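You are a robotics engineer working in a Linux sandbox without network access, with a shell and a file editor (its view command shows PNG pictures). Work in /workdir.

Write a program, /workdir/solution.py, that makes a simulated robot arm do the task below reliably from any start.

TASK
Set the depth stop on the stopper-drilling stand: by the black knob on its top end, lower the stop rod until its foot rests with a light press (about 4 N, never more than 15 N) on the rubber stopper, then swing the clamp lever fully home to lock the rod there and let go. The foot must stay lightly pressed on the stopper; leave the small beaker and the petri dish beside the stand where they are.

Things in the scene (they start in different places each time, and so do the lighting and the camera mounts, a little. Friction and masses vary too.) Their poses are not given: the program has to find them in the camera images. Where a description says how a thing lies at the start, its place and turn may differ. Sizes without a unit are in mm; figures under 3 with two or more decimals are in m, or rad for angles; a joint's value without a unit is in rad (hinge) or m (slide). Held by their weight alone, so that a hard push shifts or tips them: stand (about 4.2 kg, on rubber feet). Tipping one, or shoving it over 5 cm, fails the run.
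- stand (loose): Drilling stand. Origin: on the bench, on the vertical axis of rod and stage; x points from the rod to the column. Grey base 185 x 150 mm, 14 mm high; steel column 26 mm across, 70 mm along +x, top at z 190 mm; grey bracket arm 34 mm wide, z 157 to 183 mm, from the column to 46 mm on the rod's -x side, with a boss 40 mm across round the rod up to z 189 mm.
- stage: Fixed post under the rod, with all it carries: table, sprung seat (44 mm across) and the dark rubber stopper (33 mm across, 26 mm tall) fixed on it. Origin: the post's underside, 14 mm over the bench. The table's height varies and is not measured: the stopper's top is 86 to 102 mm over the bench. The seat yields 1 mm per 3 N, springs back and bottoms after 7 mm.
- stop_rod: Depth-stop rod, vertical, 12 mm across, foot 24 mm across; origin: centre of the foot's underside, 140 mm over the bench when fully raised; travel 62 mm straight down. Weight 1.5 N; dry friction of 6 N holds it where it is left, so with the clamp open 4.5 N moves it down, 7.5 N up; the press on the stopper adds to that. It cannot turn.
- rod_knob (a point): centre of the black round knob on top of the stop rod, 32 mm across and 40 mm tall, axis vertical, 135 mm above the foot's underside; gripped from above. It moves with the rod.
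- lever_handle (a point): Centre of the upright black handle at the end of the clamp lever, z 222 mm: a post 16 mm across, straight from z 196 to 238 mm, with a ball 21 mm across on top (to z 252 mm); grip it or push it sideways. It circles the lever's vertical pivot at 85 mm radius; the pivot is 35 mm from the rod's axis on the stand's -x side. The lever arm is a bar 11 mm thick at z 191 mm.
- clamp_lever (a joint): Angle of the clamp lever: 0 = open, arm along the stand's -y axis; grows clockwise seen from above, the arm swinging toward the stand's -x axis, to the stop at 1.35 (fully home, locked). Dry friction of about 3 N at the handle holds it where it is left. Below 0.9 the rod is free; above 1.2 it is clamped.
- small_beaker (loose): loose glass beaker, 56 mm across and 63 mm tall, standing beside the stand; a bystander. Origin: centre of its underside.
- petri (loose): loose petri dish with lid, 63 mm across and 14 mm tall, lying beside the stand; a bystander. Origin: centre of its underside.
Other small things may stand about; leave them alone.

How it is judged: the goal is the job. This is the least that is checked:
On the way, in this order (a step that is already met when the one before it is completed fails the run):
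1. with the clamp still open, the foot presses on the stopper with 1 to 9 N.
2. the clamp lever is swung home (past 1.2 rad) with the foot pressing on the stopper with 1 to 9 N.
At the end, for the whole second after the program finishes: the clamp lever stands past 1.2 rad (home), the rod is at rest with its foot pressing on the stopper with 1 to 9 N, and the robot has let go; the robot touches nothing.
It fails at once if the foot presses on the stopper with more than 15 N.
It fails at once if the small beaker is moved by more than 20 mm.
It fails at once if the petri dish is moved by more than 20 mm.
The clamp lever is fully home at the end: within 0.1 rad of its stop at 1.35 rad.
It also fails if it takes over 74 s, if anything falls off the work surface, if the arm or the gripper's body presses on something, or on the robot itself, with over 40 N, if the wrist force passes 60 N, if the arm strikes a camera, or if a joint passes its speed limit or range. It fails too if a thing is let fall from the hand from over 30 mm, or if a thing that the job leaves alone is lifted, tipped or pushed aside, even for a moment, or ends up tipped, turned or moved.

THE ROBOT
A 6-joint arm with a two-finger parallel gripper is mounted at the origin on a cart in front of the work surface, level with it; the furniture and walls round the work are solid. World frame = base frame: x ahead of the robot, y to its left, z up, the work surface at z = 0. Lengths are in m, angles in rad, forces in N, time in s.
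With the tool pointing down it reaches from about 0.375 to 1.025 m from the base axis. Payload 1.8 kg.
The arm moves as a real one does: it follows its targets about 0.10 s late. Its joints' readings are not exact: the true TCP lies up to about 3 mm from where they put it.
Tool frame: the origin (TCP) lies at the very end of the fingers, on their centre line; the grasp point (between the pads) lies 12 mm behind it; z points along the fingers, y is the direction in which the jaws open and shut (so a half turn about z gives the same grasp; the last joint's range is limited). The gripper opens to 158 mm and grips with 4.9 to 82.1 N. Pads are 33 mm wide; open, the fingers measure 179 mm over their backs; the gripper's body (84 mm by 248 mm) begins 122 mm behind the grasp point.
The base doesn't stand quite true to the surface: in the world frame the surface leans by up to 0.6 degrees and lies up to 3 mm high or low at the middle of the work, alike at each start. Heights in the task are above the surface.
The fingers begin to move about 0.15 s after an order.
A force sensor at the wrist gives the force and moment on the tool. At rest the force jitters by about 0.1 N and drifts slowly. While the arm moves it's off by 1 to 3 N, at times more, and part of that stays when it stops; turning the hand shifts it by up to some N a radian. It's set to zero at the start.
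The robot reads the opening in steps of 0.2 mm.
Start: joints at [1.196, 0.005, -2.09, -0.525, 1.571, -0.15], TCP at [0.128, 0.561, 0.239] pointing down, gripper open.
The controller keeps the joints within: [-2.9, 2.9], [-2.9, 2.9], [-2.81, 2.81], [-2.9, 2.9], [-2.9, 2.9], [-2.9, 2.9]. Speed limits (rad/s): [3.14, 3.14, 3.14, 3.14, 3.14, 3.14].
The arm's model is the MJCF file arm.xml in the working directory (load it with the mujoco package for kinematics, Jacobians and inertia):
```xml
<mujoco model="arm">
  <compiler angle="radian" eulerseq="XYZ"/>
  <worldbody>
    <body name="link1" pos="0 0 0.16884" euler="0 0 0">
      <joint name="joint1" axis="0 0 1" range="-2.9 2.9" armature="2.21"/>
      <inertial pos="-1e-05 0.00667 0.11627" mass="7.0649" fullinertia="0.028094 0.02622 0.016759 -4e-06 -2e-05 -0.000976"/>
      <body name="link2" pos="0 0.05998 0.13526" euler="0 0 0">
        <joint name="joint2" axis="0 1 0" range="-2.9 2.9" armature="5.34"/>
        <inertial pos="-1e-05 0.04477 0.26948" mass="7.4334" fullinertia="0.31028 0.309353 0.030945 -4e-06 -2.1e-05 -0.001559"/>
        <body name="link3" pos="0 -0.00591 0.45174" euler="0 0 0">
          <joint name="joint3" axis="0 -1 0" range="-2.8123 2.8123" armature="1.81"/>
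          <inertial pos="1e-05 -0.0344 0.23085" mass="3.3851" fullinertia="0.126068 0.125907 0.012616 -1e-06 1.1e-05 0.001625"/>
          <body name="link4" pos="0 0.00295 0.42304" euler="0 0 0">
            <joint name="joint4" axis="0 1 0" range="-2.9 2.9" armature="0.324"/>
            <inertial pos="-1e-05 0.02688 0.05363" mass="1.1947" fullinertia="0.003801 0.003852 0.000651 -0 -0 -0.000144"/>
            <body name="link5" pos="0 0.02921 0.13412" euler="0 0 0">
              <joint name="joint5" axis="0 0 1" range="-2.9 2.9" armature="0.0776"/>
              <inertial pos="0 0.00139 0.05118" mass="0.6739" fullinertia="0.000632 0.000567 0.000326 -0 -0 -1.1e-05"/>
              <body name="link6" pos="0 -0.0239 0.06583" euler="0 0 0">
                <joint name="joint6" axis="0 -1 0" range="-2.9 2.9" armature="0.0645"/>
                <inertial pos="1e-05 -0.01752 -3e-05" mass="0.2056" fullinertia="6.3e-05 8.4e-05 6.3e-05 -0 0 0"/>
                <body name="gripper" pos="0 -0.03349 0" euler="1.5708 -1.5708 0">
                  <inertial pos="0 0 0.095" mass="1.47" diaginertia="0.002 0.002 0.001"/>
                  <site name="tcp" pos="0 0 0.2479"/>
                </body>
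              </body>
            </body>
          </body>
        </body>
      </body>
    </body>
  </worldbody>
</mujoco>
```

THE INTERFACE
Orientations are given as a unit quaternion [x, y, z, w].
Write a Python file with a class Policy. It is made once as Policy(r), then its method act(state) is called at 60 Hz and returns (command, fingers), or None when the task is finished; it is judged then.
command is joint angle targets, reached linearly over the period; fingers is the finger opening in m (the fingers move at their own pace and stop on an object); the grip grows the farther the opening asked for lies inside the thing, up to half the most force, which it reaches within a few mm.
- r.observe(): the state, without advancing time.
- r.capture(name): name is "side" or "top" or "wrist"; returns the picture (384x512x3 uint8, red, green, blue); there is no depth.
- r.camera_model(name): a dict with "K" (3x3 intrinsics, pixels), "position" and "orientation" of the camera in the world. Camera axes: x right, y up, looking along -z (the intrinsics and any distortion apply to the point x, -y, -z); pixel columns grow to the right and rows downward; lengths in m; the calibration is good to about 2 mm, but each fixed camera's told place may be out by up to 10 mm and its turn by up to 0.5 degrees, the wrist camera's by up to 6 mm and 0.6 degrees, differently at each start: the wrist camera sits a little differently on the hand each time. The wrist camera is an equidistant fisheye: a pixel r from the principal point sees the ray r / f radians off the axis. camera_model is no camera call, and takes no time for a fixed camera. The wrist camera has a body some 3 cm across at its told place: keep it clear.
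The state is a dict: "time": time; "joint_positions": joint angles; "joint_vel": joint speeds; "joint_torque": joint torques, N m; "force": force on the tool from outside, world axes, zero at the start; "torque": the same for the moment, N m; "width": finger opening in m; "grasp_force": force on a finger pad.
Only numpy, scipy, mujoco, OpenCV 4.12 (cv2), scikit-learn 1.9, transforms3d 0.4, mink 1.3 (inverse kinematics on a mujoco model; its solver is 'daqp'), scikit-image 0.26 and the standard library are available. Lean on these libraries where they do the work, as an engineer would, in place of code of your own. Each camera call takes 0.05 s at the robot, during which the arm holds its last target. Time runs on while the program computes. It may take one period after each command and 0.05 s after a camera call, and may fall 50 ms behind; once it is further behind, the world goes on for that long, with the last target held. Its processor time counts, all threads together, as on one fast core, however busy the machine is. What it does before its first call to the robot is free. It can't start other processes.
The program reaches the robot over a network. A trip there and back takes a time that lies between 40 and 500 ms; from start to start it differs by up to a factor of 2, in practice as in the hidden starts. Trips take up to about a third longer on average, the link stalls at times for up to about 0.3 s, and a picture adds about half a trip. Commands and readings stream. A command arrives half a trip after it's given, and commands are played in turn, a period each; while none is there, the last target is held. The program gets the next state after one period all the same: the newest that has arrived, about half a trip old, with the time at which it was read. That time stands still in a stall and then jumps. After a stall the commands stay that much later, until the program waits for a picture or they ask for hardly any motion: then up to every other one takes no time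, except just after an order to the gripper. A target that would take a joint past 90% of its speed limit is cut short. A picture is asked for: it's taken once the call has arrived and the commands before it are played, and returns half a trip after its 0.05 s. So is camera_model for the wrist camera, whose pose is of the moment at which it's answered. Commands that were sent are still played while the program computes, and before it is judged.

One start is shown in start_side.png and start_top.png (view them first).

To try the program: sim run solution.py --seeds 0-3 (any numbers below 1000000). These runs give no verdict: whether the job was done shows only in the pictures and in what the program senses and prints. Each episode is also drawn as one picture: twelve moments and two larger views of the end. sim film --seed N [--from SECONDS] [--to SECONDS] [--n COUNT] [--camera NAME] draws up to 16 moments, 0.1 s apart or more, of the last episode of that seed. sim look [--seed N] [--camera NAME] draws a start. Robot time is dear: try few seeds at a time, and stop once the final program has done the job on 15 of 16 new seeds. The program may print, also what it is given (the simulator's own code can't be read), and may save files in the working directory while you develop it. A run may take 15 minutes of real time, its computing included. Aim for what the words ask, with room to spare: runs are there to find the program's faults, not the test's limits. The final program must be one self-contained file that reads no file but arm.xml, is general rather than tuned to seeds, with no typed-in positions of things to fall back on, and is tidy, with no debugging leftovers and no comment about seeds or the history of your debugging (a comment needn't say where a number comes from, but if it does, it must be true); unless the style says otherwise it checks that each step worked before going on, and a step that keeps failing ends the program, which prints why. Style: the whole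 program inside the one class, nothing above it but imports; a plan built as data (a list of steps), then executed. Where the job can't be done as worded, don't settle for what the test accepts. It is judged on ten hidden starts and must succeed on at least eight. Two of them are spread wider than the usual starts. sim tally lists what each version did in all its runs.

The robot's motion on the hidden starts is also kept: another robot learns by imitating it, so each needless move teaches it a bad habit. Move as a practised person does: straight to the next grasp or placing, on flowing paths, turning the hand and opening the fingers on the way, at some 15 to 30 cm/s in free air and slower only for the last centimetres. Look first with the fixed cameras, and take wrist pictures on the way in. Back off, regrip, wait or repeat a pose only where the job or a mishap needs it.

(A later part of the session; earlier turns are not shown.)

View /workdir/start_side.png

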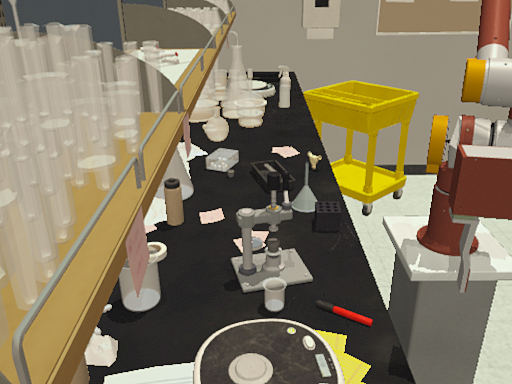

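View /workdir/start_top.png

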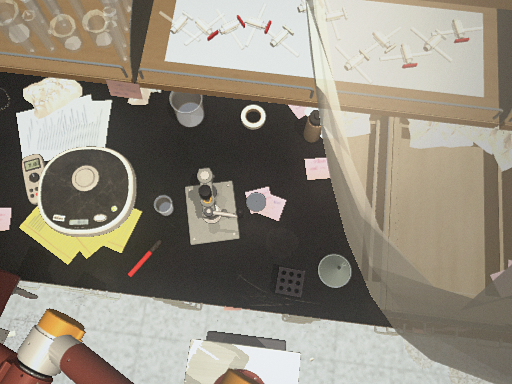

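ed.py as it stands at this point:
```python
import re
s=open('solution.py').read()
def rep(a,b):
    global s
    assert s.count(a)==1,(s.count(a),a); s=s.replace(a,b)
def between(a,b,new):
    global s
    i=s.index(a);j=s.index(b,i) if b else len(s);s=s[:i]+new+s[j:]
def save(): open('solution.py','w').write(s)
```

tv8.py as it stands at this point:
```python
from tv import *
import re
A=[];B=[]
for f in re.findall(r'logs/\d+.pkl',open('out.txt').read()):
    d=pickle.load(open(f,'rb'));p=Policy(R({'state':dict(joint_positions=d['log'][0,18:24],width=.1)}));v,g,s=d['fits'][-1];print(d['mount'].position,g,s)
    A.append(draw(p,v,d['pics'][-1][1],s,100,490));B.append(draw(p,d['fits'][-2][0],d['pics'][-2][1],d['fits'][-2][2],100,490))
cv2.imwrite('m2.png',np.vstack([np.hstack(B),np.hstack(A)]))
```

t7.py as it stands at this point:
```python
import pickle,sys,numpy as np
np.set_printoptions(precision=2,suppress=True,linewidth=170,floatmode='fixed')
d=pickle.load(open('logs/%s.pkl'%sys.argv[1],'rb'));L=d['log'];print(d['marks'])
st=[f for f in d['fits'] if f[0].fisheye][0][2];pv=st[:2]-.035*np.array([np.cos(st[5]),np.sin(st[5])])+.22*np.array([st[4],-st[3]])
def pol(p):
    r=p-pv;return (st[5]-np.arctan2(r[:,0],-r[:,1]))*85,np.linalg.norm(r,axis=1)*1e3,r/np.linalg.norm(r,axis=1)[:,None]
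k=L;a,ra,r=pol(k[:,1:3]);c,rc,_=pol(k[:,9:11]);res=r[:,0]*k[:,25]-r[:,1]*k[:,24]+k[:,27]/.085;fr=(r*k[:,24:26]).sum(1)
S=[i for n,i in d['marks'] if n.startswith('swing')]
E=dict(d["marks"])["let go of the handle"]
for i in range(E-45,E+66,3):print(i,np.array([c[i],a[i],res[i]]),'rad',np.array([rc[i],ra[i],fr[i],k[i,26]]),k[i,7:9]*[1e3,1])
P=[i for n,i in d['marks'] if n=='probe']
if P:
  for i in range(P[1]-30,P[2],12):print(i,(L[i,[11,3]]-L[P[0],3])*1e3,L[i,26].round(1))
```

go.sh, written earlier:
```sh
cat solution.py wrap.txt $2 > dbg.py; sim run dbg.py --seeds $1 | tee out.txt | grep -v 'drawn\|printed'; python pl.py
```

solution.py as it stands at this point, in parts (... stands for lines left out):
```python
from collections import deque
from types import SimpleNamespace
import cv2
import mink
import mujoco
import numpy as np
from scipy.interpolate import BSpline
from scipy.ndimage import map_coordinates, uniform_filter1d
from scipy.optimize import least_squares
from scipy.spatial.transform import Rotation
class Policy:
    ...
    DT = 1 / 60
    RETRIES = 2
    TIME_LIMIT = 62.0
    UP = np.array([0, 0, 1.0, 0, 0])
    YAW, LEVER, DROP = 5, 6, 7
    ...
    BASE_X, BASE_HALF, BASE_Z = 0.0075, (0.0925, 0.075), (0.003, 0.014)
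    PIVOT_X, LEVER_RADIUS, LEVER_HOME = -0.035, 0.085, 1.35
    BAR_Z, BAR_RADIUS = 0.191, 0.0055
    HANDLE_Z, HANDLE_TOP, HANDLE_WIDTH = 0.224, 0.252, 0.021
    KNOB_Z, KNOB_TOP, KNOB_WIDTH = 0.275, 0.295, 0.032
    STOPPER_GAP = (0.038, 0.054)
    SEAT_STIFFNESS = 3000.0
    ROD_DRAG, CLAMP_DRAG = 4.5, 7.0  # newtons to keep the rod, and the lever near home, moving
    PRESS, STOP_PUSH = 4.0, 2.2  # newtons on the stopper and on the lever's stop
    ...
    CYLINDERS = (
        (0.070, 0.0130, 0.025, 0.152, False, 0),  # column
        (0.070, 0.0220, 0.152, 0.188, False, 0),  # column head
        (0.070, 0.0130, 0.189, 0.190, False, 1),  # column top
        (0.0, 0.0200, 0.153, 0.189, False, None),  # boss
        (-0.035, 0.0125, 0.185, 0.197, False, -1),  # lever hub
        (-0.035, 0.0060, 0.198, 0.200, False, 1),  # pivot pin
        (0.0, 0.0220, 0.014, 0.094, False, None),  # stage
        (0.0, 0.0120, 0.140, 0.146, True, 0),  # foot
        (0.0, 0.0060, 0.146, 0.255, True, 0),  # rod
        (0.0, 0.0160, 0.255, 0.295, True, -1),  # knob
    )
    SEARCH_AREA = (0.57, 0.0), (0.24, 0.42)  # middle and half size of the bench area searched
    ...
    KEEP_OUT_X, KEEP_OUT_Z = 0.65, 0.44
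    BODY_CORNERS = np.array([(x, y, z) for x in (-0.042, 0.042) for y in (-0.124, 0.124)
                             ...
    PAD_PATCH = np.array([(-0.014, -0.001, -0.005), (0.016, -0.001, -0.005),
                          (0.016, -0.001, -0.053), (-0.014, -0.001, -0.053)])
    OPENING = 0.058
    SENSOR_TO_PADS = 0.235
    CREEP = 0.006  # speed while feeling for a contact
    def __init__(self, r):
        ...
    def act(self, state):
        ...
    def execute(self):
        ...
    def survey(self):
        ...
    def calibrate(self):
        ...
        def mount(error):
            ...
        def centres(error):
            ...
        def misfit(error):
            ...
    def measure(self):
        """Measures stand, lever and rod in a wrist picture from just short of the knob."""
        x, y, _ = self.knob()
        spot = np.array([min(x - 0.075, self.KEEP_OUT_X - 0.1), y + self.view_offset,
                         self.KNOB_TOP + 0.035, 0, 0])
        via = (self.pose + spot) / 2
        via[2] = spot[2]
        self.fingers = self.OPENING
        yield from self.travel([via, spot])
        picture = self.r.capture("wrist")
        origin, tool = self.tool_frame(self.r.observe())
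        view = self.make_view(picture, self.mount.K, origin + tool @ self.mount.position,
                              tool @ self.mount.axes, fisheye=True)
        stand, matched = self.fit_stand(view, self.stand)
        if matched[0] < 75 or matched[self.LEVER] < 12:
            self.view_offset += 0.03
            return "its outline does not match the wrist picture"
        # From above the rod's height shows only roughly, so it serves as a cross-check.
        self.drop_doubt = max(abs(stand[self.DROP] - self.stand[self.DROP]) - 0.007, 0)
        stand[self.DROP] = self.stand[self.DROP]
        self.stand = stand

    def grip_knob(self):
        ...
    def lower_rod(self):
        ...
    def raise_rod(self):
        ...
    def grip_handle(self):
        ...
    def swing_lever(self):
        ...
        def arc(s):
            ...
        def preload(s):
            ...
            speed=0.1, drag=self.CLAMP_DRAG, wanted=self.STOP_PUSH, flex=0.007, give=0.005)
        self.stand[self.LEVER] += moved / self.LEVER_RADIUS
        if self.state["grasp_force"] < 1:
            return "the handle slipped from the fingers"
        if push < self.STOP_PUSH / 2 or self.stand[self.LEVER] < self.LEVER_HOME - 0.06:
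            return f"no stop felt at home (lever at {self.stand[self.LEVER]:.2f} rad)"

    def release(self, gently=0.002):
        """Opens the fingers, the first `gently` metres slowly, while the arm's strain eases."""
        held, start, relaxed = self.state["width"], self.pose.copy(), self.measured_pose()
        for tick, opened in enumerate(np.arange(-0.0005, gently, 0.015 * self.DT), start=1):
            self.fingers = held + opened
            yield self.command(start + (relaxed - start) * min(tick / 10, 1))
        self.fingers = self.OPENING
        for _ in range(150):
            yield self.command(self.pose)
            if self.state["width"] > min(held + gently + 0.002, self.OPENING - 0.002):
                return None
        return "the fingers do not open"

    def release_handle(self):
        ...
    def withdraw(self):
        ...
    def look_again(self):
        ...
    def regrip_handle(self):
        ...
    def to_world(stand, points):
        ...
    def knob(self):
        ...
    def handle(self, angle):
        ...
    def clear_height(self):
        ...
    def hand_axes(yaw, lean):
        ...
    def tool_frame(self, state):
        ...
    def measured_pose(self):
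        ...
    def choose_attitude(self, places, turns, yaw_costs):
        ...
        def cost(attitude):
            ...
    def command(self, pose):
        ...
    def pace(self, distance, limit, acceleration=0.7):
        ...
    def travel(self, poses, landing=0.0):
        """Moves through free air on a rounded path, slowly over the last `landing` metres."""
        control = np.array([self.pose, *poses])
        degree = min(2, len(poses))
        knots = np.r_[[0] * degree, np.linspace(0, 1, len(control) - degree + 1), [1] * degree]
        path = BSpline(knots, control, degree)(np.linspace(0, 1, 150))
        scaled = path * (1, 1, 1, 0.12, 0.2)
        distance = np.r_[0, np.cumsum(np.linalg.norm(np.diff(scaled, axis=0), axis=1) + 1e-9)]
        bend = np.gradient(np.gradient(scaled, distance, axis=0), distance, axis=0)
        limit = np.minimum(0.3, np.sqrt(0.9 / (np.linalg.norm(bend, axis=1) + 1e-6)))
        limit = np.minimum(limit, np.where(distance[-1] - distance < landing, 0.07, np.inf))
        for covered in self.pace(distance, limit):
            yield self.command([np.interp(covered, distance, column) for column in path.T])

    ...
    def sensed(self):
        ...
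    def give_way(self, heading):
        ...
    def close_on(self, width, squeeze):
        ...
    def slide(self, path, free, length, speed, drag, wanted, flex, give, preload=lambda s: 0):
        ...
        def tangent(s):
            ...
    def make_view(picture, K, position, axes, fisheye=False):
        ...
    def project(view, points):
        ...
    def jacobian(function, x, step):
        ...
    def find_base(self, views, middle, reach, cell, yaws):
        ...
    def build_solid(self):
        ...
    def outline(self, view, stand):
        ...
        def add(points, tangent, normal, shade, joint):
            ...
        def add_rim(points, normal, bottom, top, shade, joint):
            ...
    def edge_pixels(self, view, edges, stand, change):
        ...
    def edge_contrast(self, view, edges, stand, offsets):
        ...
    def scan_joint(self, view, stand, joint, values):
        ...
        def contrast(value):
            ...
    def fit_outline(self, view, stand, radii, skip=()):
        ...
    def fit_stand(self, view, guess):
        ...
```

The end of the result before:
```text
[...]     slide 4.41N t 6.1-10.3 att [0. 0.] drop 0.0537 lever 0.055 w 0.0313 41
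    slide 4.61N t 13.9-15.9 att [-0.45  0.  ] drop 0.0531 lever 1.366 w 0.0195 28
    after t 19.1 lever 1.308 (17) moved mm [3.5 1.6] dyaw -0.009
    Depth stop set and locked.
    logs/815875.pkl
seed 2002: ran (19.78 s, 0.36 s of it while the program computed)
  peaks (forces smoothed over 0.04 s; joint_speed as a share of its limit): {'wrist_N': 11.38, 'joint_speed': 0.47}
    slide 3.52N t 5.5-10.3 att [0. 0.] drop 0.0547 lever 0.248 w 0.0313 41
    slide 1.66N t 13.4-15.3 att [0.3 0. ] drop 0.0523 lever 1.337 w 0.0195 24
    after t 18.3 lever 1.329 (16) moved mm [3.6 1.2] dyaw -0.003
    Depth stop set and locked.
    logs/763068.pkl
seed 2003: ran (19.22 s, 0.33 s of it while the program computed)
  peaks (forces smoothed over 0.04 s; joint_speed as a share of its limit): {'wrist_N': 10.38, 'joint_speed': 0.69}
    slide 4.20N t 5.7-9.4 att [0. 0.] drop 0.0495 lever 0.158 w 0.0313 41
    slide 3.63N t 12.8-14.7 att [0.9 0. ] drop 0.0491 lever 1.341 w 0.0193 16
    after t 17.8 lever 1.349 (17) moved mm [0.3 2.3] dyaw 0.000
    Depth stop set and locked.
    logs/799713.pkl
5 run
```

```bash
cd /workdir; sed -i 's/(1, 1, 1, 0.12, 0.2)/(1, 1, 1, 0.15, 0.2)/' solution.py; md5sum solution.py; sh go.sh 3000-3005 after.txt | grep -v 'fit \|logs'; cp m.png m2.png
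```

View /workdir/m2.png

```text
c4352999722cfdde6025c33674b5a43a  solution.py
seed 3000: ran (19.85 s, 0.35 s of it while the program computed)
  peaks (forces smoothed over 0.04 s; joint_speed as a share of its limit): {'wrist_N': 9.89, 'joint_speed': 0.63}
    slide 4.25N t 5.7-9.8 att [0. 0.] drop 0.0528 lever 0.032 w 0.0313 41
    slide 7.32N t 13.3-15.3 att [0.9 0. ] drop 0.0521 lever 1.350 w 0.0195 28
    after t 18.4 lever 1.352 (16) moved mm [0.6 2.8] dyaw -0.003
    Depth stop set and locked.
seed 3001: ran (17.69 s, 0.38 s of it while the program computed)
  peaks (forces smoothed over 0.04 s; joint_speed as a share of its limit): {'wrist_N': 11.69, 'joint_speed': 0.51}
    slide 3.59N t 5.9-8.0 att [0.  0.3] drop 0.0410 lever 0.222 w 0.0313 41
    slide 3.92N t 11.2-13.1 att [0.45 0.06] drop 0.0384 lever 1.344 w 0.0195 24
    after t 16.2 lever 1.272 (20) moved mm [2.  2.1] dyaw 0.001
    Depth stop set and locked.
seed 3002: ran (19.33 s, 0.36 s of it while the program computed)
  peaks (forces smoothed over 0.04 s; joint_speed as a share of its limit): {'wrist_N': 12.55, 'joint_speed': 0.5}
    slide 4.02N t 5.8-9.7 att [0. 0.] drop 0.0509 lever 0.042 w 0.0313 41
    slide 2.79N t 12.9-14.8 att [0.45 0.  ] drop 0.0490 lever 1.344 w 0.0195 23
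    after t 17.9 lever 1.329 (30) moved mm [2.8 1.5] dyaw -0.009
    Depth stop set and locked.
seed 3003: ran (19.25 s, 0.39 s of it while the program computed)
  peaks (forces smoothed over 0.04 s; joint_speed as a share of its limit): {'wrist_N': 12.12, 'joint_speed': 0.57}
    slide 4.13N t 5.3-9.2 att [0. 0.] drop 0.0431 lever 0.089 w 0.0313 41
    slide 2.59N t 12.4-14.8 att [0.75 0.  ] drop 0.0399 lever 1.332 w 0.0195 19
    after t 17.8 lever 1.350 (15) moved mm [2.9 4. ] dyaw -0.008
    Depth stop set and locked.
seed 3004: ran (18.27 s, 0.36 s of it while the program computed)
  peaks (forces smoothed over 0.04 s; joint_speed as a share of its limit): {'wrist_N': 17.97, 'joint_speed': 0.44}
    slide 3.91N t 5.5-9.0 att [0.   0.12] drop 0.0496 lever 0.269 w 0.0313 41
    slide 3.54N t 12.1-13.8 att [0.3 0. ] drop 0.0468 lever 1.320 w 0.0195 24
    after t 16.8 lever 1.340 (16) moved mm [ 1. -1.] dyaw 0.000
    Depth stop set and locked.
seed 3005: ran (17.66 s, 0.33 s of it while the program computed)
  peaks (forces smoothed over 0.04 s; joint_speed as a share of its limit): {'wrist_N': 15.66, 'joint_speed': 0.51}
    slide 4.04N t 5.6-8.1 att [0. 0.] drop 0.0431 lever 0.199 w 0.0313 41
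    slide 2.81N t 11.3-13.1 att [0.45 0.  ] drop 0.0415 lever 1.349 w 0.0196 26
    after t 16.2 lever 1.320 (17) moved mm [0.4 1.6] dyaw 0.000
    Depth stop set and locked.
6 run
```

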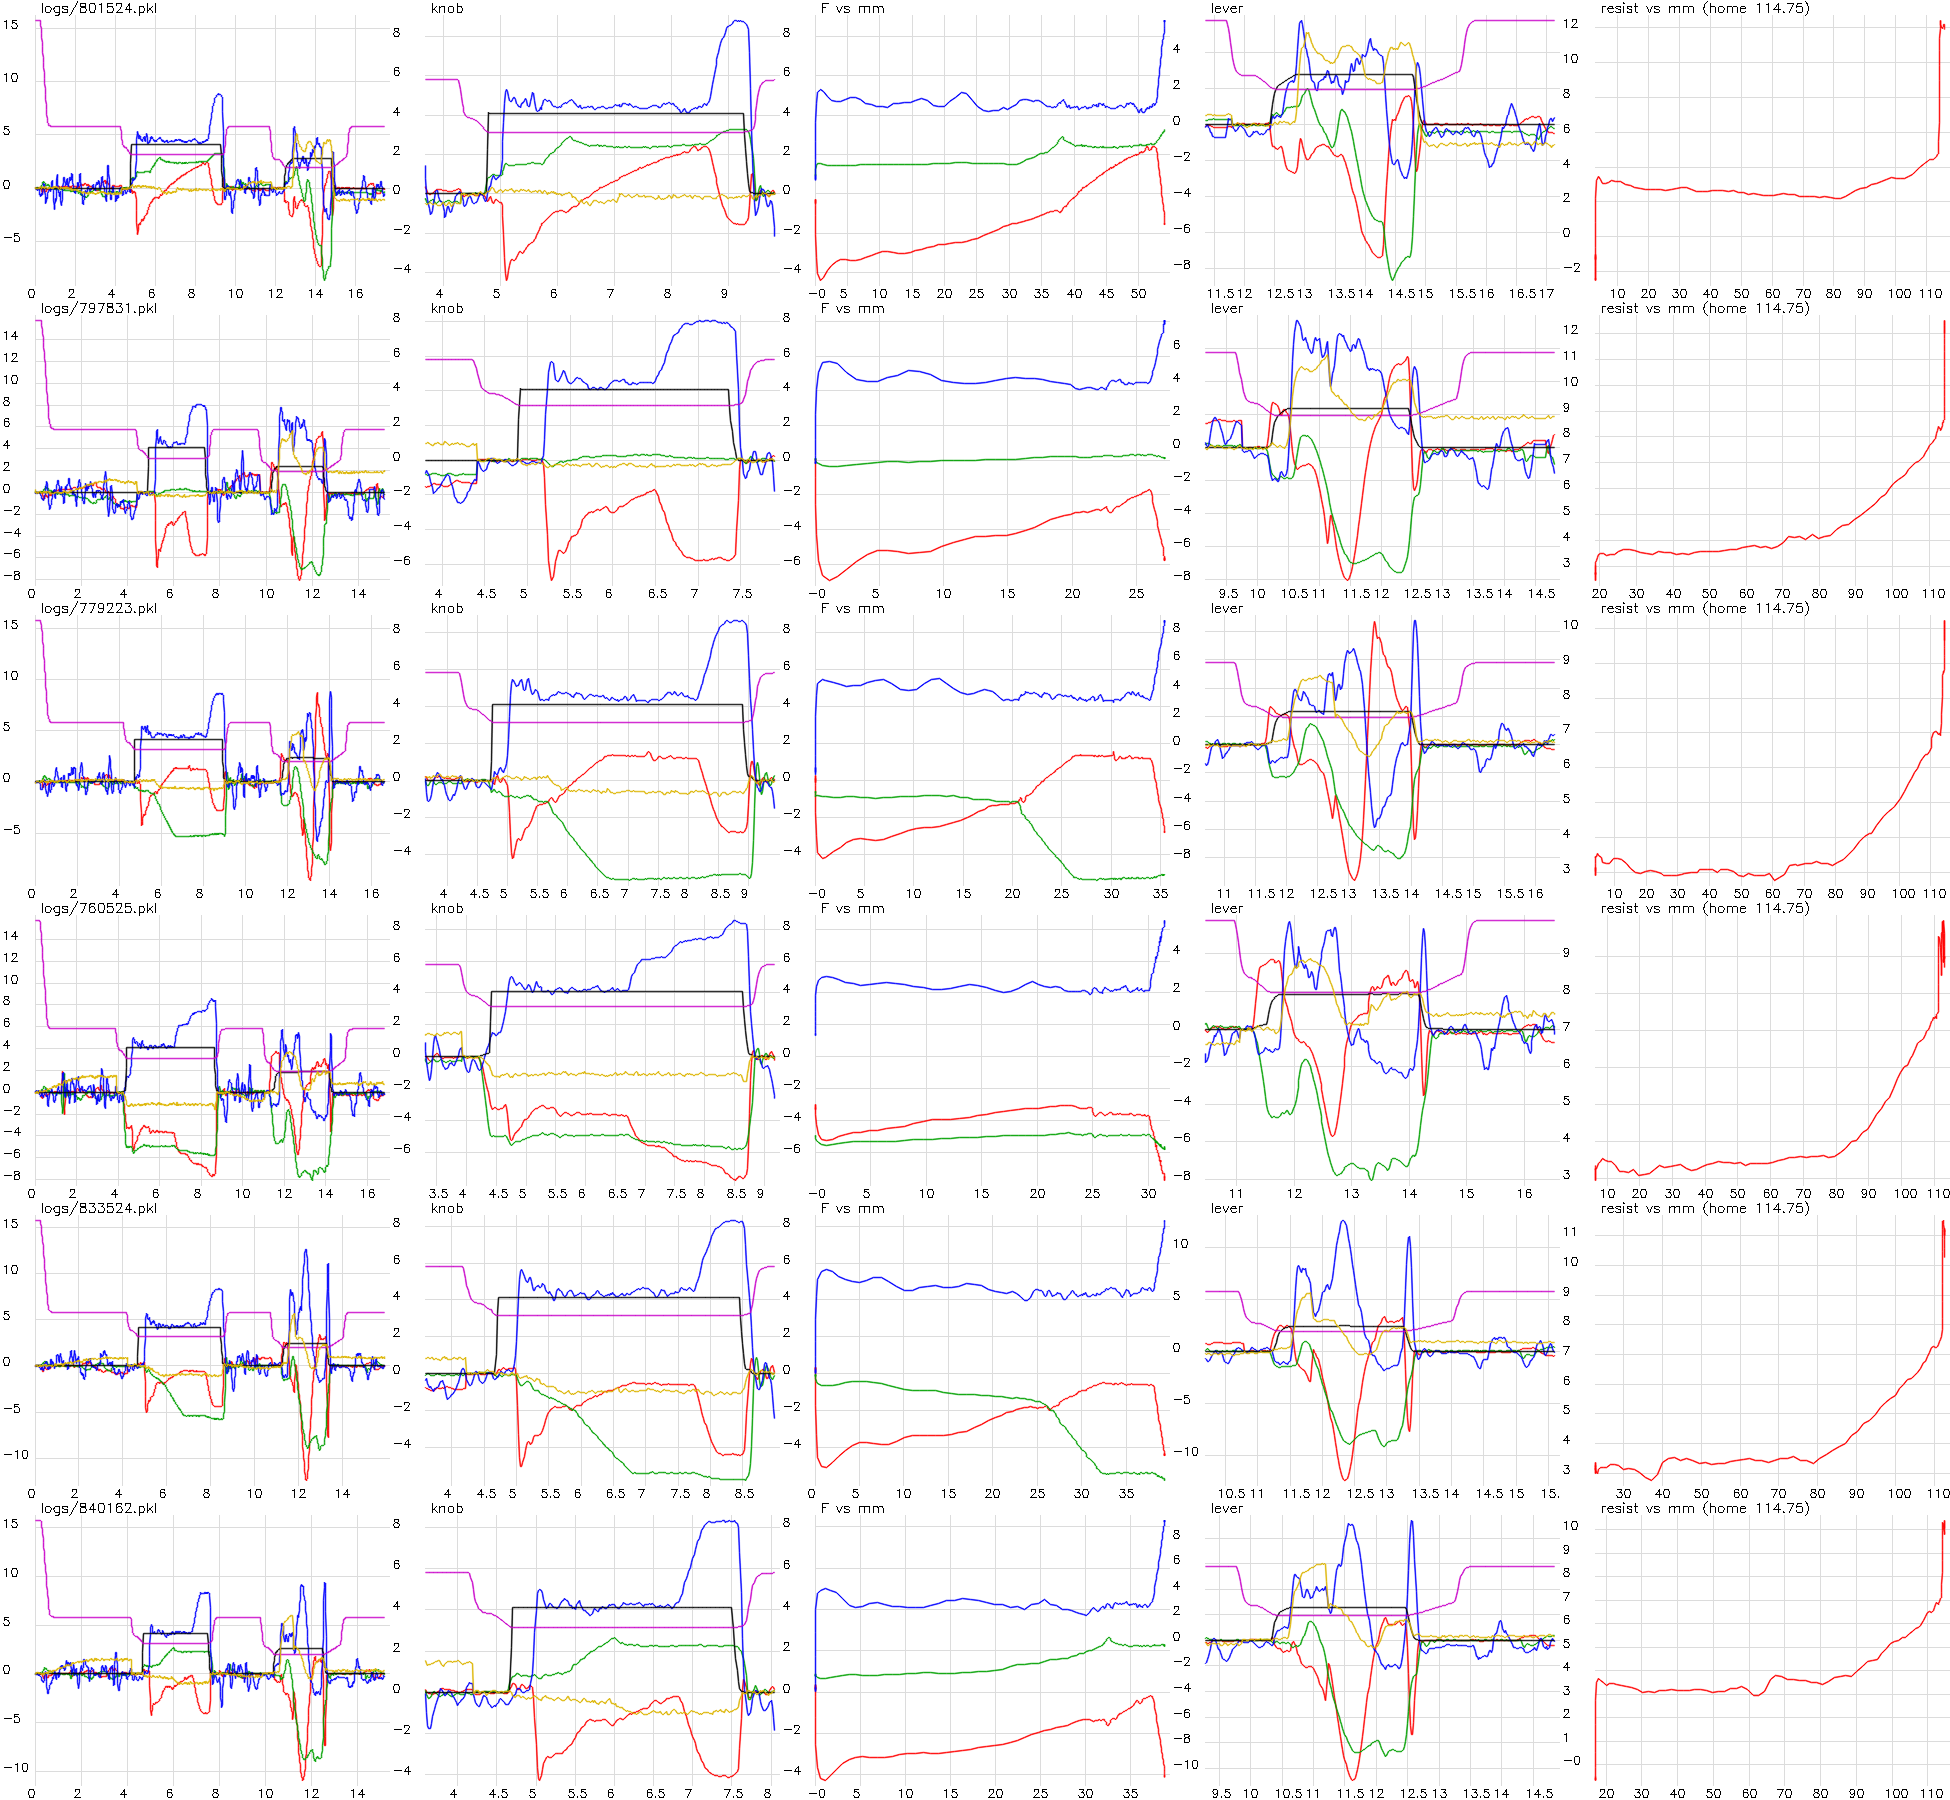

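```bash
cd /workdir; cat > e15.py <<'E'
from ed import *
between("        for tick, opened in","        self.fingers = self.OPENING\n        for _ in range(150)",'''        openings = held + np.arange(-0.0005, gently, 0.013 * self.DT)
        for tick, opening in enumerate(openings, start=1):
            self.fingers = opening
            yield self.command(start + (relaxed - start) * tick / len(openings))
''')
rep("gently=0.002)","gently=0.0015)")
save()
E
python e15.py; sh go.sh 3001,3005 after.txt | grep -v 'fit \|logs'; python tv8.py >/dev/null; sed -i 's/E-45,E+66,3/E-24,E+75,3/' t7.py; python t7.py 797831
```

View /workdir/m2.png

```text
seed 3001: ran (17.82 s, 0.38 s of it while the program computed)
  peaks (forces smoothed over 0.04 s; joint_speed as a share of its limit): {'wrist_N': 11.71, 'joint_speed': 0.5}
    slide 3.59N t 5.9-8.0 att [0.  0.3] drop 0.0410 lever 0.222 w 0.0313 41
    slide 3.92N t 11.2-13.1 att [0.45 0.06] drop 0.0384 lever 1.344 w 0.0195 24
    after t 16.4 lever 1.270 (20) moved mm [2.1 2. ] dyaw -0.000
    Depth stop set and locked.
seed 3005: ran (17.8 s, 0.34 s of it while the program computed)
  peaks (forces smoothed over 0.04 s; joint_speed as a share of its limit): {'wrist_N': 15.68, 'joint_speed': 0.51}
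    slide 4.04N t 5.6-8.1 att [0. 0.] drop 0.0431 lever 0.199 w 0.0313 41
    slide 2.82N t 11.3-13.1 att [0.45 0.  ] drop 0.0415 lever 1.349 w 0.0196 26
    after t 16.3 lever 1.322 (19) moved mm [0.4 1.7] dyaw 0.001
    Depth stop set and locked.
2 run
[('find the stand', 0), ('calibrate the wrist camera', 1), ('measure the stand', 2), ('grip the knob', 159), ('lower the rod', 298), ('let go of the knob', 427), ('grip the handle', 453), ('swing the lever home', 619), ('let go of the handle', 733), ('move clear', 803), ('back', 848), ('after', 897)]
709 [121.96 112.87   8.33] rad [86.54 85.41  1.32  4.68] [19.47 23.75]
712 [122.24 113.41   8.33] rad [86.55 85.43  0.53  4.79] [19.47 23.74]
715 [122.49 113.79   8.54] rad [86.57 85.45 -0.05  4.69] [19.47 23.74]
718 [122.73 114.10   8.65] rad [86.59 85.46 -0.44  4.66] [19.47 23.73]
721 [122.93 114.24   9.16] rad [86.60 85.47 -1.17  4.26] [19.47 23.72]
724 [123.00 114.26  10.09] rad [86.61 85.48 -1.82  3.32] [19.47 23.73]
727 [123.00 114.28  10.99] rad [86.61 85.50 -2.54  2.35] [19.47 23.71]
730 [123.00 114.31  11.78] rad [86.61 85.51 -3.19  1.75] [19.47 23.71]
733 [122.84 114.34  12.21] rad [86.58 85.52 -3.48  1.43] [19.47 23.71]
736 [122.37 114.35  12.46] rad [86.50 85.53 -3.62  1.21] [19.47 23.71]
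739 [121.89 114.35  12.43] rad [86.42 85.54 -3.63  1.22] [19.47 23.71]
742 [121.41 114.35  12.44] rad [86.34 85.54 -3.65  1.21] [19.47 23.71]
745 [120.94 114.33  12.27] rad [86.26 85.53 -3.74  1.18] [19.47 23.70]
748 [120.46 114.32  12.09] rad [86.19 85.54 -3.83  1.11] [19.47 21.75]
751 [119.98 114.31  11.85] rad [86.12 85.54 -3.89  1.04] [19.82 12.93]
754 [119.50 114.35  10.81] rad [86.06 85.57 -3.67  1.26] [20.18  5.49]
757 [119.02 114.91   9.04] rad [85.99 85.89 -0.90  2.20] [20.71  1.81]
760 [118.54 116.20   6.30] rad [85.93 86.57  1.28  1.51] [21.24  1.40]
763 [118.05 116.53   4.77] rad [85.87 86.53  1.05  0.42] [21.95  0.92]
766 [117.57 116.76   4.32] rad [85.82 86.42  0.32 -0.29] [22.48  0.59]
769 [117.09 117.18   3.56] rad [85.77 86.45  0.23 -0.31] [23.19  0.33]
772 [116.60 117.50   2.61] rad [85.72 86.43  0.15 -0.31] [23.72  0.14]
775 [116.12 117.53   2.42] rad [85.67 86.46  0.12 -0.32] [24.43  0.12]
778 [115.63 117.45   2.48] rad [85.63 86.48  0.13 -0.39] [25.13  0.11]
781 [115.15 117.58   2.41] rad [85.58 86.42  0.21 -0.46] [25.66  0.12]
784 [114.66 117.57   2.37] rad [85.55 86.33  0.16 -0.44] [26.37  0.08]
787 [114.34 117.52   2.33] rad [85.52 86.25  0.22 -0.42] [27.08  0.08]
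790 [114.34 117.38   1.98] rad [85.52 85.92  0.29 -0.71] [27.61  0.14]
793 [114.34 116.91   2.15] rad [85.52 85.47  0.48 -0.73] [28.32  0.18]
796 [114.34 116.70   2.15] rad [85.52 85.14  0.30 -0.25] [29.03  0.05]
799 [114.34 116.73   2.06] rad [85.52 85.10  0.12 -0.31] [29.56  0.00]
802 [114.34 116.53   1.87] rad [85.52 85.20  0.18 -0.37] [32.39  0.00]
805 [114.34 115.99   1.94] rad [85.52 85.31  0.21 -0.46] [42.48  0.00]
```

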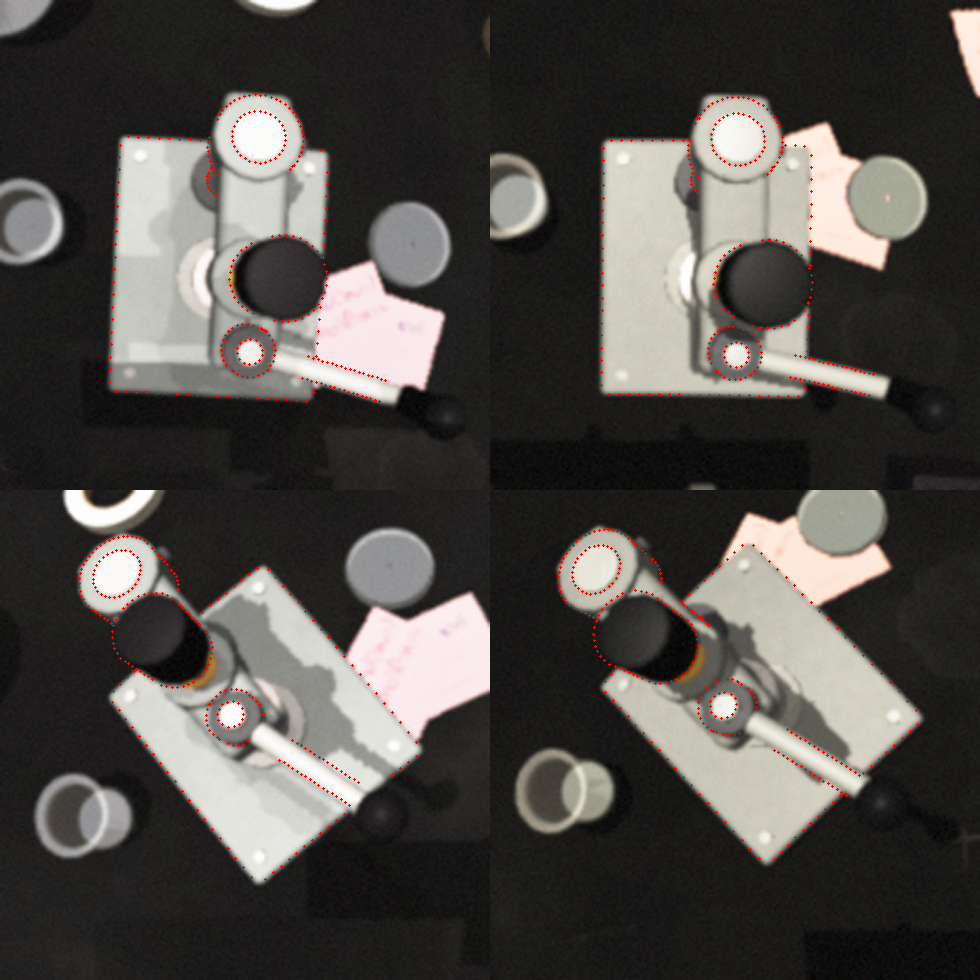

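```bash
cd /workdir; md5sum solution.py; sh go.sh 4000-4004 after.txt | grep -v 'fit \|logs'; sh go.sh 4005-4009 after.txt | grep -v 'fit \|logs'
```

```text
658be8fdfb6f088d1af250a749550e82  solution.py
seed 4000: ran (19.04 s, 0.38 s of it while the program computed)
  peaks (forces smoothed over 0.04 s; joint_speed as a share of its limit): {'wrist_N': 8.91, 'joint_speed': 0.62}
    slide 4.00N t 5.5-9.1 att [0. 0.] drop 0.0502 lever 0.070 w 0.0313 41
    slide 5.85N t 12.4-14.3 att [0.9 0. ] drop 0.0491 lever 1.355 w 0.0195 25
    after t 17.6 lever 1.324 (21) moved mm [0.9 3.6] dyaw -0.004
    Depth stop set and locked.
seed 4001: ran (18.57 s, 0.37 s of it while the program computed)
  peaks (forces smoothed over 0.04 s; joint_speed as a share of its limit): {'wrist_N': 13.68, 'joint_speed': 0.47}
    slide 3.96N t 6.0-8.9 att [0. 0.] drop 0.0451 lever 0.260 w 0.0313 41
    slide 2.48N t 12.0-13.9 att [0.15 0.  ] drop 0.0423 lever 1.343 w 0.0193 17
    after t 17.1 lever 1.348 (16) moved mm [ 3.1 -0.4] dyaw -0.000
    Depth stop set and locked.
seed 4002: ran (17.91 s, 0.37 s of it while the program computed)
  peaks (forces smoothed over 0.04 s; joint_speed as a share of its limit): {'wrist_N': 16.47, 'joint_speed': 0.48}
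    slide 3.59N t 5.6-7.8 att [0.   0.12] drop 0.0411 lever 0.109 w 0.0313 41
    slide 3.13N t 10.9-13.3 att [0.45 0.  ] drop 0.0389 lever 1.342 w 0.0195 23
    after t 16.5 lever 1.321 (22) moved mm [1.4 1.2] dyaw -0.005
    Depth stop set and locked.
seed 4003: ran (18.65 s, 0.37 s of it while the program computed)
  peaks (forces smoothed over 0.04 s; joint_speed as a share of its limit): {'wrist_N': 14.72, 'joint_speed': 0.49}
    slide 4.07N t 6.2-9.0 att [0. 0.] drop 0.0440 lever 0.283 w 0.0313 41
    slide 3.60N t 12.1-14.0 att [0.15 0.  ] drop 0.0416 lever 1.350 w 0.0195 23
    after t 17.2 lever 1.338 (18) moved mm [2.4 1.4] dyaw -0.003
    Depth stop set and locked.
seed 4004: ran (18.19 s, 0.32 s of it while the program computed)
  peaks (forces smoothed over 0.04 s; joint_speed as a share of its limit): {'wrist_N': 22.21, 'joint_speed': 0.52}
    slide 3.69N t 5.5-7.9 att [0.   0.06] drop 0.0428 lever 0.021 w 0.0313 41
    slide 5.76N t 11.1-13.6 att [0.15 0.  ] drop 0.0391 lever 1.341 w 0.0196 27
    after t 16.7 lever 1.337 (13) moved mm [0.9 2.4] dyaw 0.003
    Depth stop set and locked.
5 run
seed 4005: ran (20.59 s, 0.34 s of it while the program computed)
  peaks (forces smoothed over 0.04 s; joint_speed as a share of its limit): {'wrist_N': 12.49, 'joint_speed': 0.45}
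    slide 4.28N t 6.0-10.5 att [0. 0.] drop 0.0558 lever 0.229 w 0.0313 41
    slide 5.84N t 13.6-16.0 att [0.45 0.  ] drop 0.0554 lever 1.367 w 0.0195 24
    after t 19.2 lever 1.302 (15) moved mm [-0.3  2.4] dyaw 0.004
    Depth stop set and locked.
seed 4006: ran (18.73 s, 0.35 s of it while the program computed)
  peaks (forces smoothed over 0.04 s; joint_speed as a share of its limit): {'wrist_N': 19.96, 'joint_speed': 0.49}
    slide 4.08N t 5.4-8.7 att [0. 0.] drop 0.0480 lever 0.178 w 0.0313 41
    slide 3.55N t 11.7-14.2 att [0.15 0.  ] drop 0.0454 lever 1.347 w 0.0195 21
    after t 17.3 lever 1.337 (10) moved mm [0.1 1.2] dyaw 0.001
    Depth stop set and locked.
seed 4007: ran (18.21 s, 0.37 s of it while the program computed)
  peaks (forces smoothed over 0.04 s; joint_speed as a share of its limit): {'wrist_N': 16.36, 'joint_speed': 0.47}
    slide 3.48N t 5.5-8.3 att [0.   0.12] drop 0.0431 lever 0.233 w 0.0313 41
    slide 2.84N t 11.5-13.6 att [0.45 0.  ] drop 0.0402 lever 1.345 w 0.0195 22
    after t 16.7 lever 1.284 (27) moved mm [-0.1  2.2] dyaw -0.007
    Depth stop set and locked.
seed 4008: ran (17.66 s, 0.36 s of it while the program computed)
  peaks (forces smoothed over 0.04 s; joint_speed as a share of its limit): {'wrist_N': 10.29, 'joint_speed': 0.61}
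    slide 3.96N t 5.5-7.8 att [0. 0.] drop 0.0420 lever 0.298 w 0.0313 41
    slide 3.71N t 11.2-13.0 att [0.9 0. ] drop 0.0413 lever 1.335 w 0.0193 17
    after t 16.2 lever 1.348 (26) moved mm [0.2 1.8] dyaw 0.003
    Depth stop set and locked.
seed 4009: ran (17.76 s, 0.35 s of it while the program computed)
  peaks (forces smoothed over 0.04 s; joint_speed as a share of its limit): {'wrist_N': 11.77, 'joint_speed': 0.47}
    slide 3.82N t 5.5-7.7 att [0.   0.06] drop 0.0405 lever 0.041 w 0.0313 41
    slide 3.55N t 10.8-13.2 att [-0.45  0.  ] drop 0.0393 lever 1.350 w 0.0195 23
    after t 16.3 lever 1.287 (9) moved mm [ 0.4 -0.8] dyaw -0.000
    Depth stop set and locked.
5 run
```

```bash
cd /workdir; sim run solution.py --seeds 4010-4015 | tee out.txt; cp $(grep 'seed 4012 drawn' out.txt | awk '{print $NF}') m2.png; md5sum solution.py; sim tally | tail -4; sed -n '/def close_on/,/- vision/p' solution.py; grep -n 'print\|seed' solution.py
```

View /workdir/m2.png

```text
seed 4010: ran (17.71 s, 0.26 s of it while the program computed)
  peaks (forces smoothed over 0.04 s; joint_speed as a share of its limit): {'wrist_N': 9.62, 'joint_speed': 0.37}
  printed:
    Depth stop set and locked.
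seed 4011: ran (17.87 s, 0.25 s of it while the program computed)
  peaks (forces smoothed over 0.04 s; joint_speed as a share of its limit): {'wrist_N': 10.85, 'joint_speed': 0.42}
  printed:
    Depth stop set and locked.
seed 4012: ran (17.06 s, 0.25 s of it while the program computed)
  peaks (forces smoothed over 0.04 s; joint_speed as a share of its limit): {'wrist_N': 10.42, 'joint_speed': 0.42}
  printed:
    Depth stop set and locked.
seed 4013: ran (17.67 s, 0.23 s of it while the program computed)
  peaks (forces smoothed over 0.04 s; joint_speed as a share of its limit): {'wrist_N': 10.74, 'joint_speed': 0.52}
  printed:
    Depth stop set and locked.
seed 4014: ran (17.43 s, 0.21 s of it while the program computed)
  peaks (forces smoothed over 0.04 s; joint_speed as a share of its limit): {'wrist_N': 9.38, 'joint_speed': 0.61}
  printed:
    Depth stop set and locked.
seed 4015: ran (17.72 s, 0.23 s of it while the program computed)
  peaks (forces smoothed over 0.04 s; joint_speed as a share of its limit): {'wrist_N': 10.97, 'joint_speed': 0.4}
  printed:
    Depth stop set and locked.
seed 4010 drawn, picture: /workdir/pics/film_71_4010.png
seed 4011 drawn, picture: /workdir/pics/film_71_4011.png
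seed 4012 drawn, picture: /workdir/pics/film_71_4012.png
seed 4013 drawn, picture: /workdir/pics/film_71_4013.png
seed 4014 drawn, picture: /workdir/pics/film_71_4014.png
seed 4015 drawn, picture: /workdir/pics/film_71_4015.png
6 run
658be8fdfb6f088d1af250a749550e82  solution.py
version 15, dbg.py: 5 runs, on seeds 1001,2000-2003; peak wrist force 12 N, highest fall 0 mm, largest shift of a thing to be left alone 0 mm
version 16, dbg.py: 6 runs, on seeds 3000-3005; peak wrist force 18 N, highest fall 0 mm, largest shift of a thing to be left alone 0 mm
version 17, dbg.py: 12 runs, on seeds 3001,3005,4000-4009; peak wrist force 22 N, highest fall 0 mm, largest shift of a thing to be left alone 0 mm
version 18, solution.py as it stands: 6 runs, on seeds 4010-4015; peak wrist force 11 N, highest fall 0 mm, largest shift of a thing to be left alone 0 mm
    def close_on(self, width, squeeze):
        """Closes gently to `squeeze` inside a thing, centring the hand on it; checks the grip."""
        self.fingers = width + 0.006
        for _ in range(120):
            yield self.command(self.pose)
            if self.state["width"] < width + 0.018:
                break
        self.wrench_zero = np.mean(self.readings, axis=0)[4:]
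        held = 0
        for _ in range(150):
            if self.fingers > width - squeeze:
                self.fingers = max(self.fingers - 0.03 * self.DT, width - squeeze)
            elif not held:
                self.fingers -= 0.001 * self.DT
            yield self.command(self.pose + self.give_way(np.zeros(3)))
            held = held + self.fresh if self.state["grasp_force"] > 6 else 0
            if held > 4:
                break
        if not held or abs(self.state["width"] - width) > 0.004:
            return f"the fingers closed to {self.state['width'] * 1000:.0f} mm"

    def slide(self, path, free, length, speed, drag, wanted, flex, give, preload=lambda s: 0):
        """Drives a held part along path(s) until it meets `wanted` newtons over its friction.

        The first `free` metres are known to be clear. From there the hand creeps, slowing as
        the force builds. Its target leads the newest reading by little more than the arm gives
        under this load (`flex`), so a slow link only slows the hand. Friction and sensor offset
        are read while sliding, just before the contact (`drag` stands in until then). The path
        is offset by preload(s) and yields up to `give` sideways. Returns the distance moved and
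        the force reached.
        """
        def tangent(s):
            return (path(s + 1e-4) - path(s)) / 1e-4

        s = pace = extra = 0.0
        shift, track, settled = np.zeros(5), [], 0
        while settled < 10 and self.state["time"] < self.TIME_LIMIT:
            position, force, twist = self.sensed()
            heading, turning = np.split(tangent(s), [3])
            reached = s + (position - path(s)[:3]) @ heading
            resistance = -force @ heading - twist * turning[0]
            if self.fresh:
                track.append((reached, resistance))
                if len(track) > 45 and abs(reached - track[-15][0]) < 0.0001:
                    flex += 0.002 * self.DT  # the joints are sticking
            before = [f for at, f in track if max(reached - 0.005, 0.0005) < at < reached - 0.0022]
            extra = resistance - (np.median(before) if before else drag)

            missing = wanted - extra
            clear = min(2.2 * (free - reached), 6 * (free + flex - s))
            if clear > 0 and missing > -2:
                pace = min(pace + 4 * speed * self.DT, speed, self.CREEP + clear)
            else:
                room = reached + missing / self.SEAT_STIFFNESS + flex - s
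                pace = np.clip(min(1.1 * self.CREEP * missing / wanted, 12 * room), 0, self.CREEP)
            s = min(s + pace * self.DT, length)
            done = s >= length or missing < (-2 if clear > 0 else 0.6)
            settled = settled + self.fresh if done else 0
            shift += self.give_way(heading)
            shift *= give / max(np.linalg.norm(shift), give)
            yield self.command(path(s) + preload(s) + shift)
        return (track[-1][0] if track else 0.0), extra

    # ----------------------------------------------------------------- vision
114:                print(f"Trying again to {name}: {fault}.")
118:                print(f"Stopped, could not {name}: {fault}.")
123:        print("Depth stop set and locked.")
```

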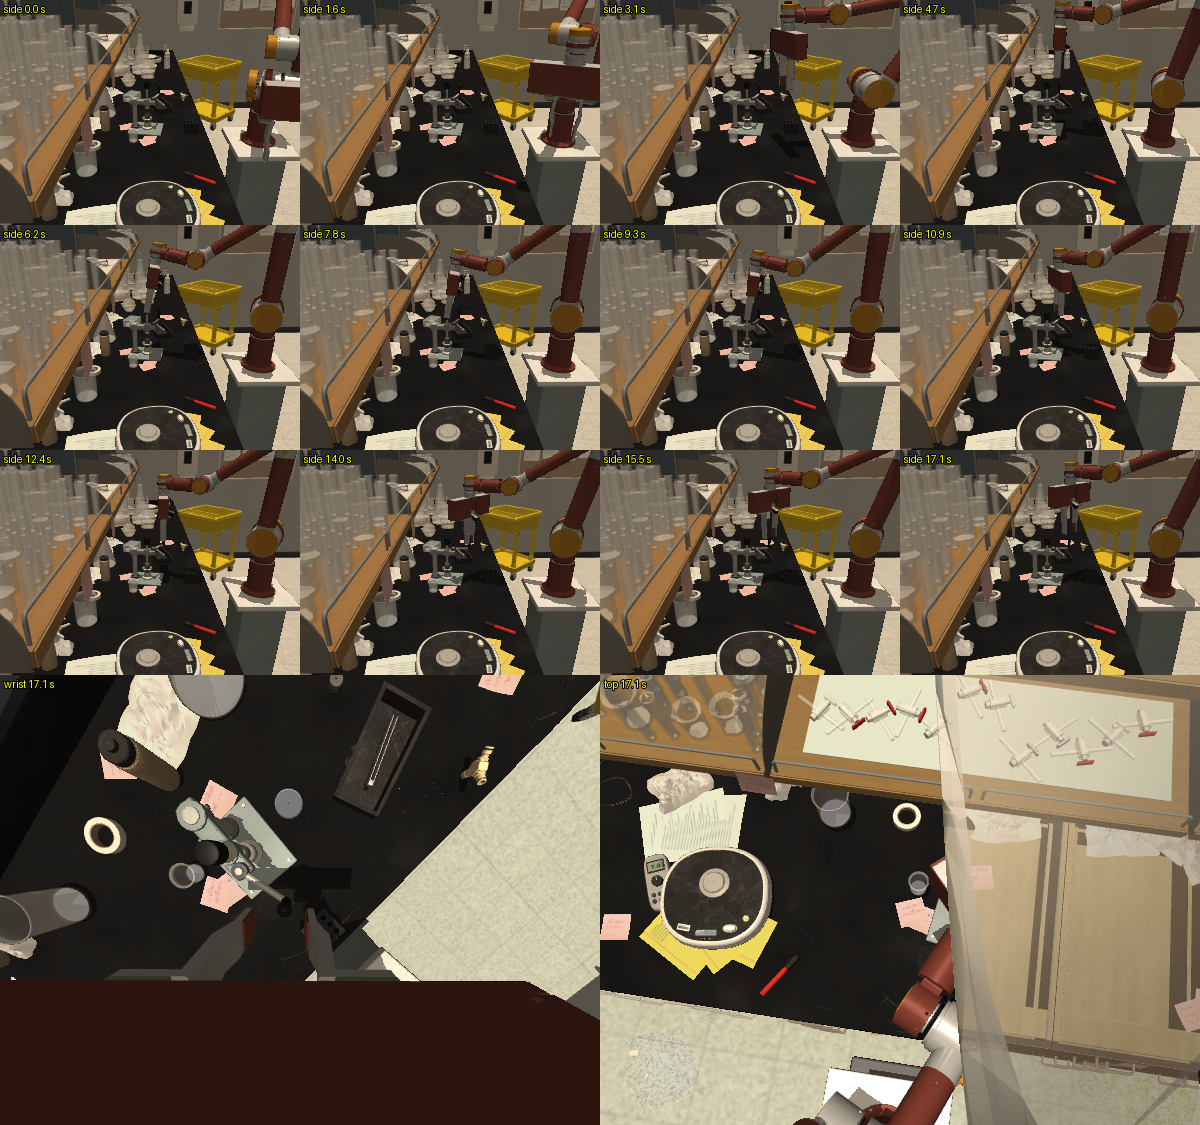

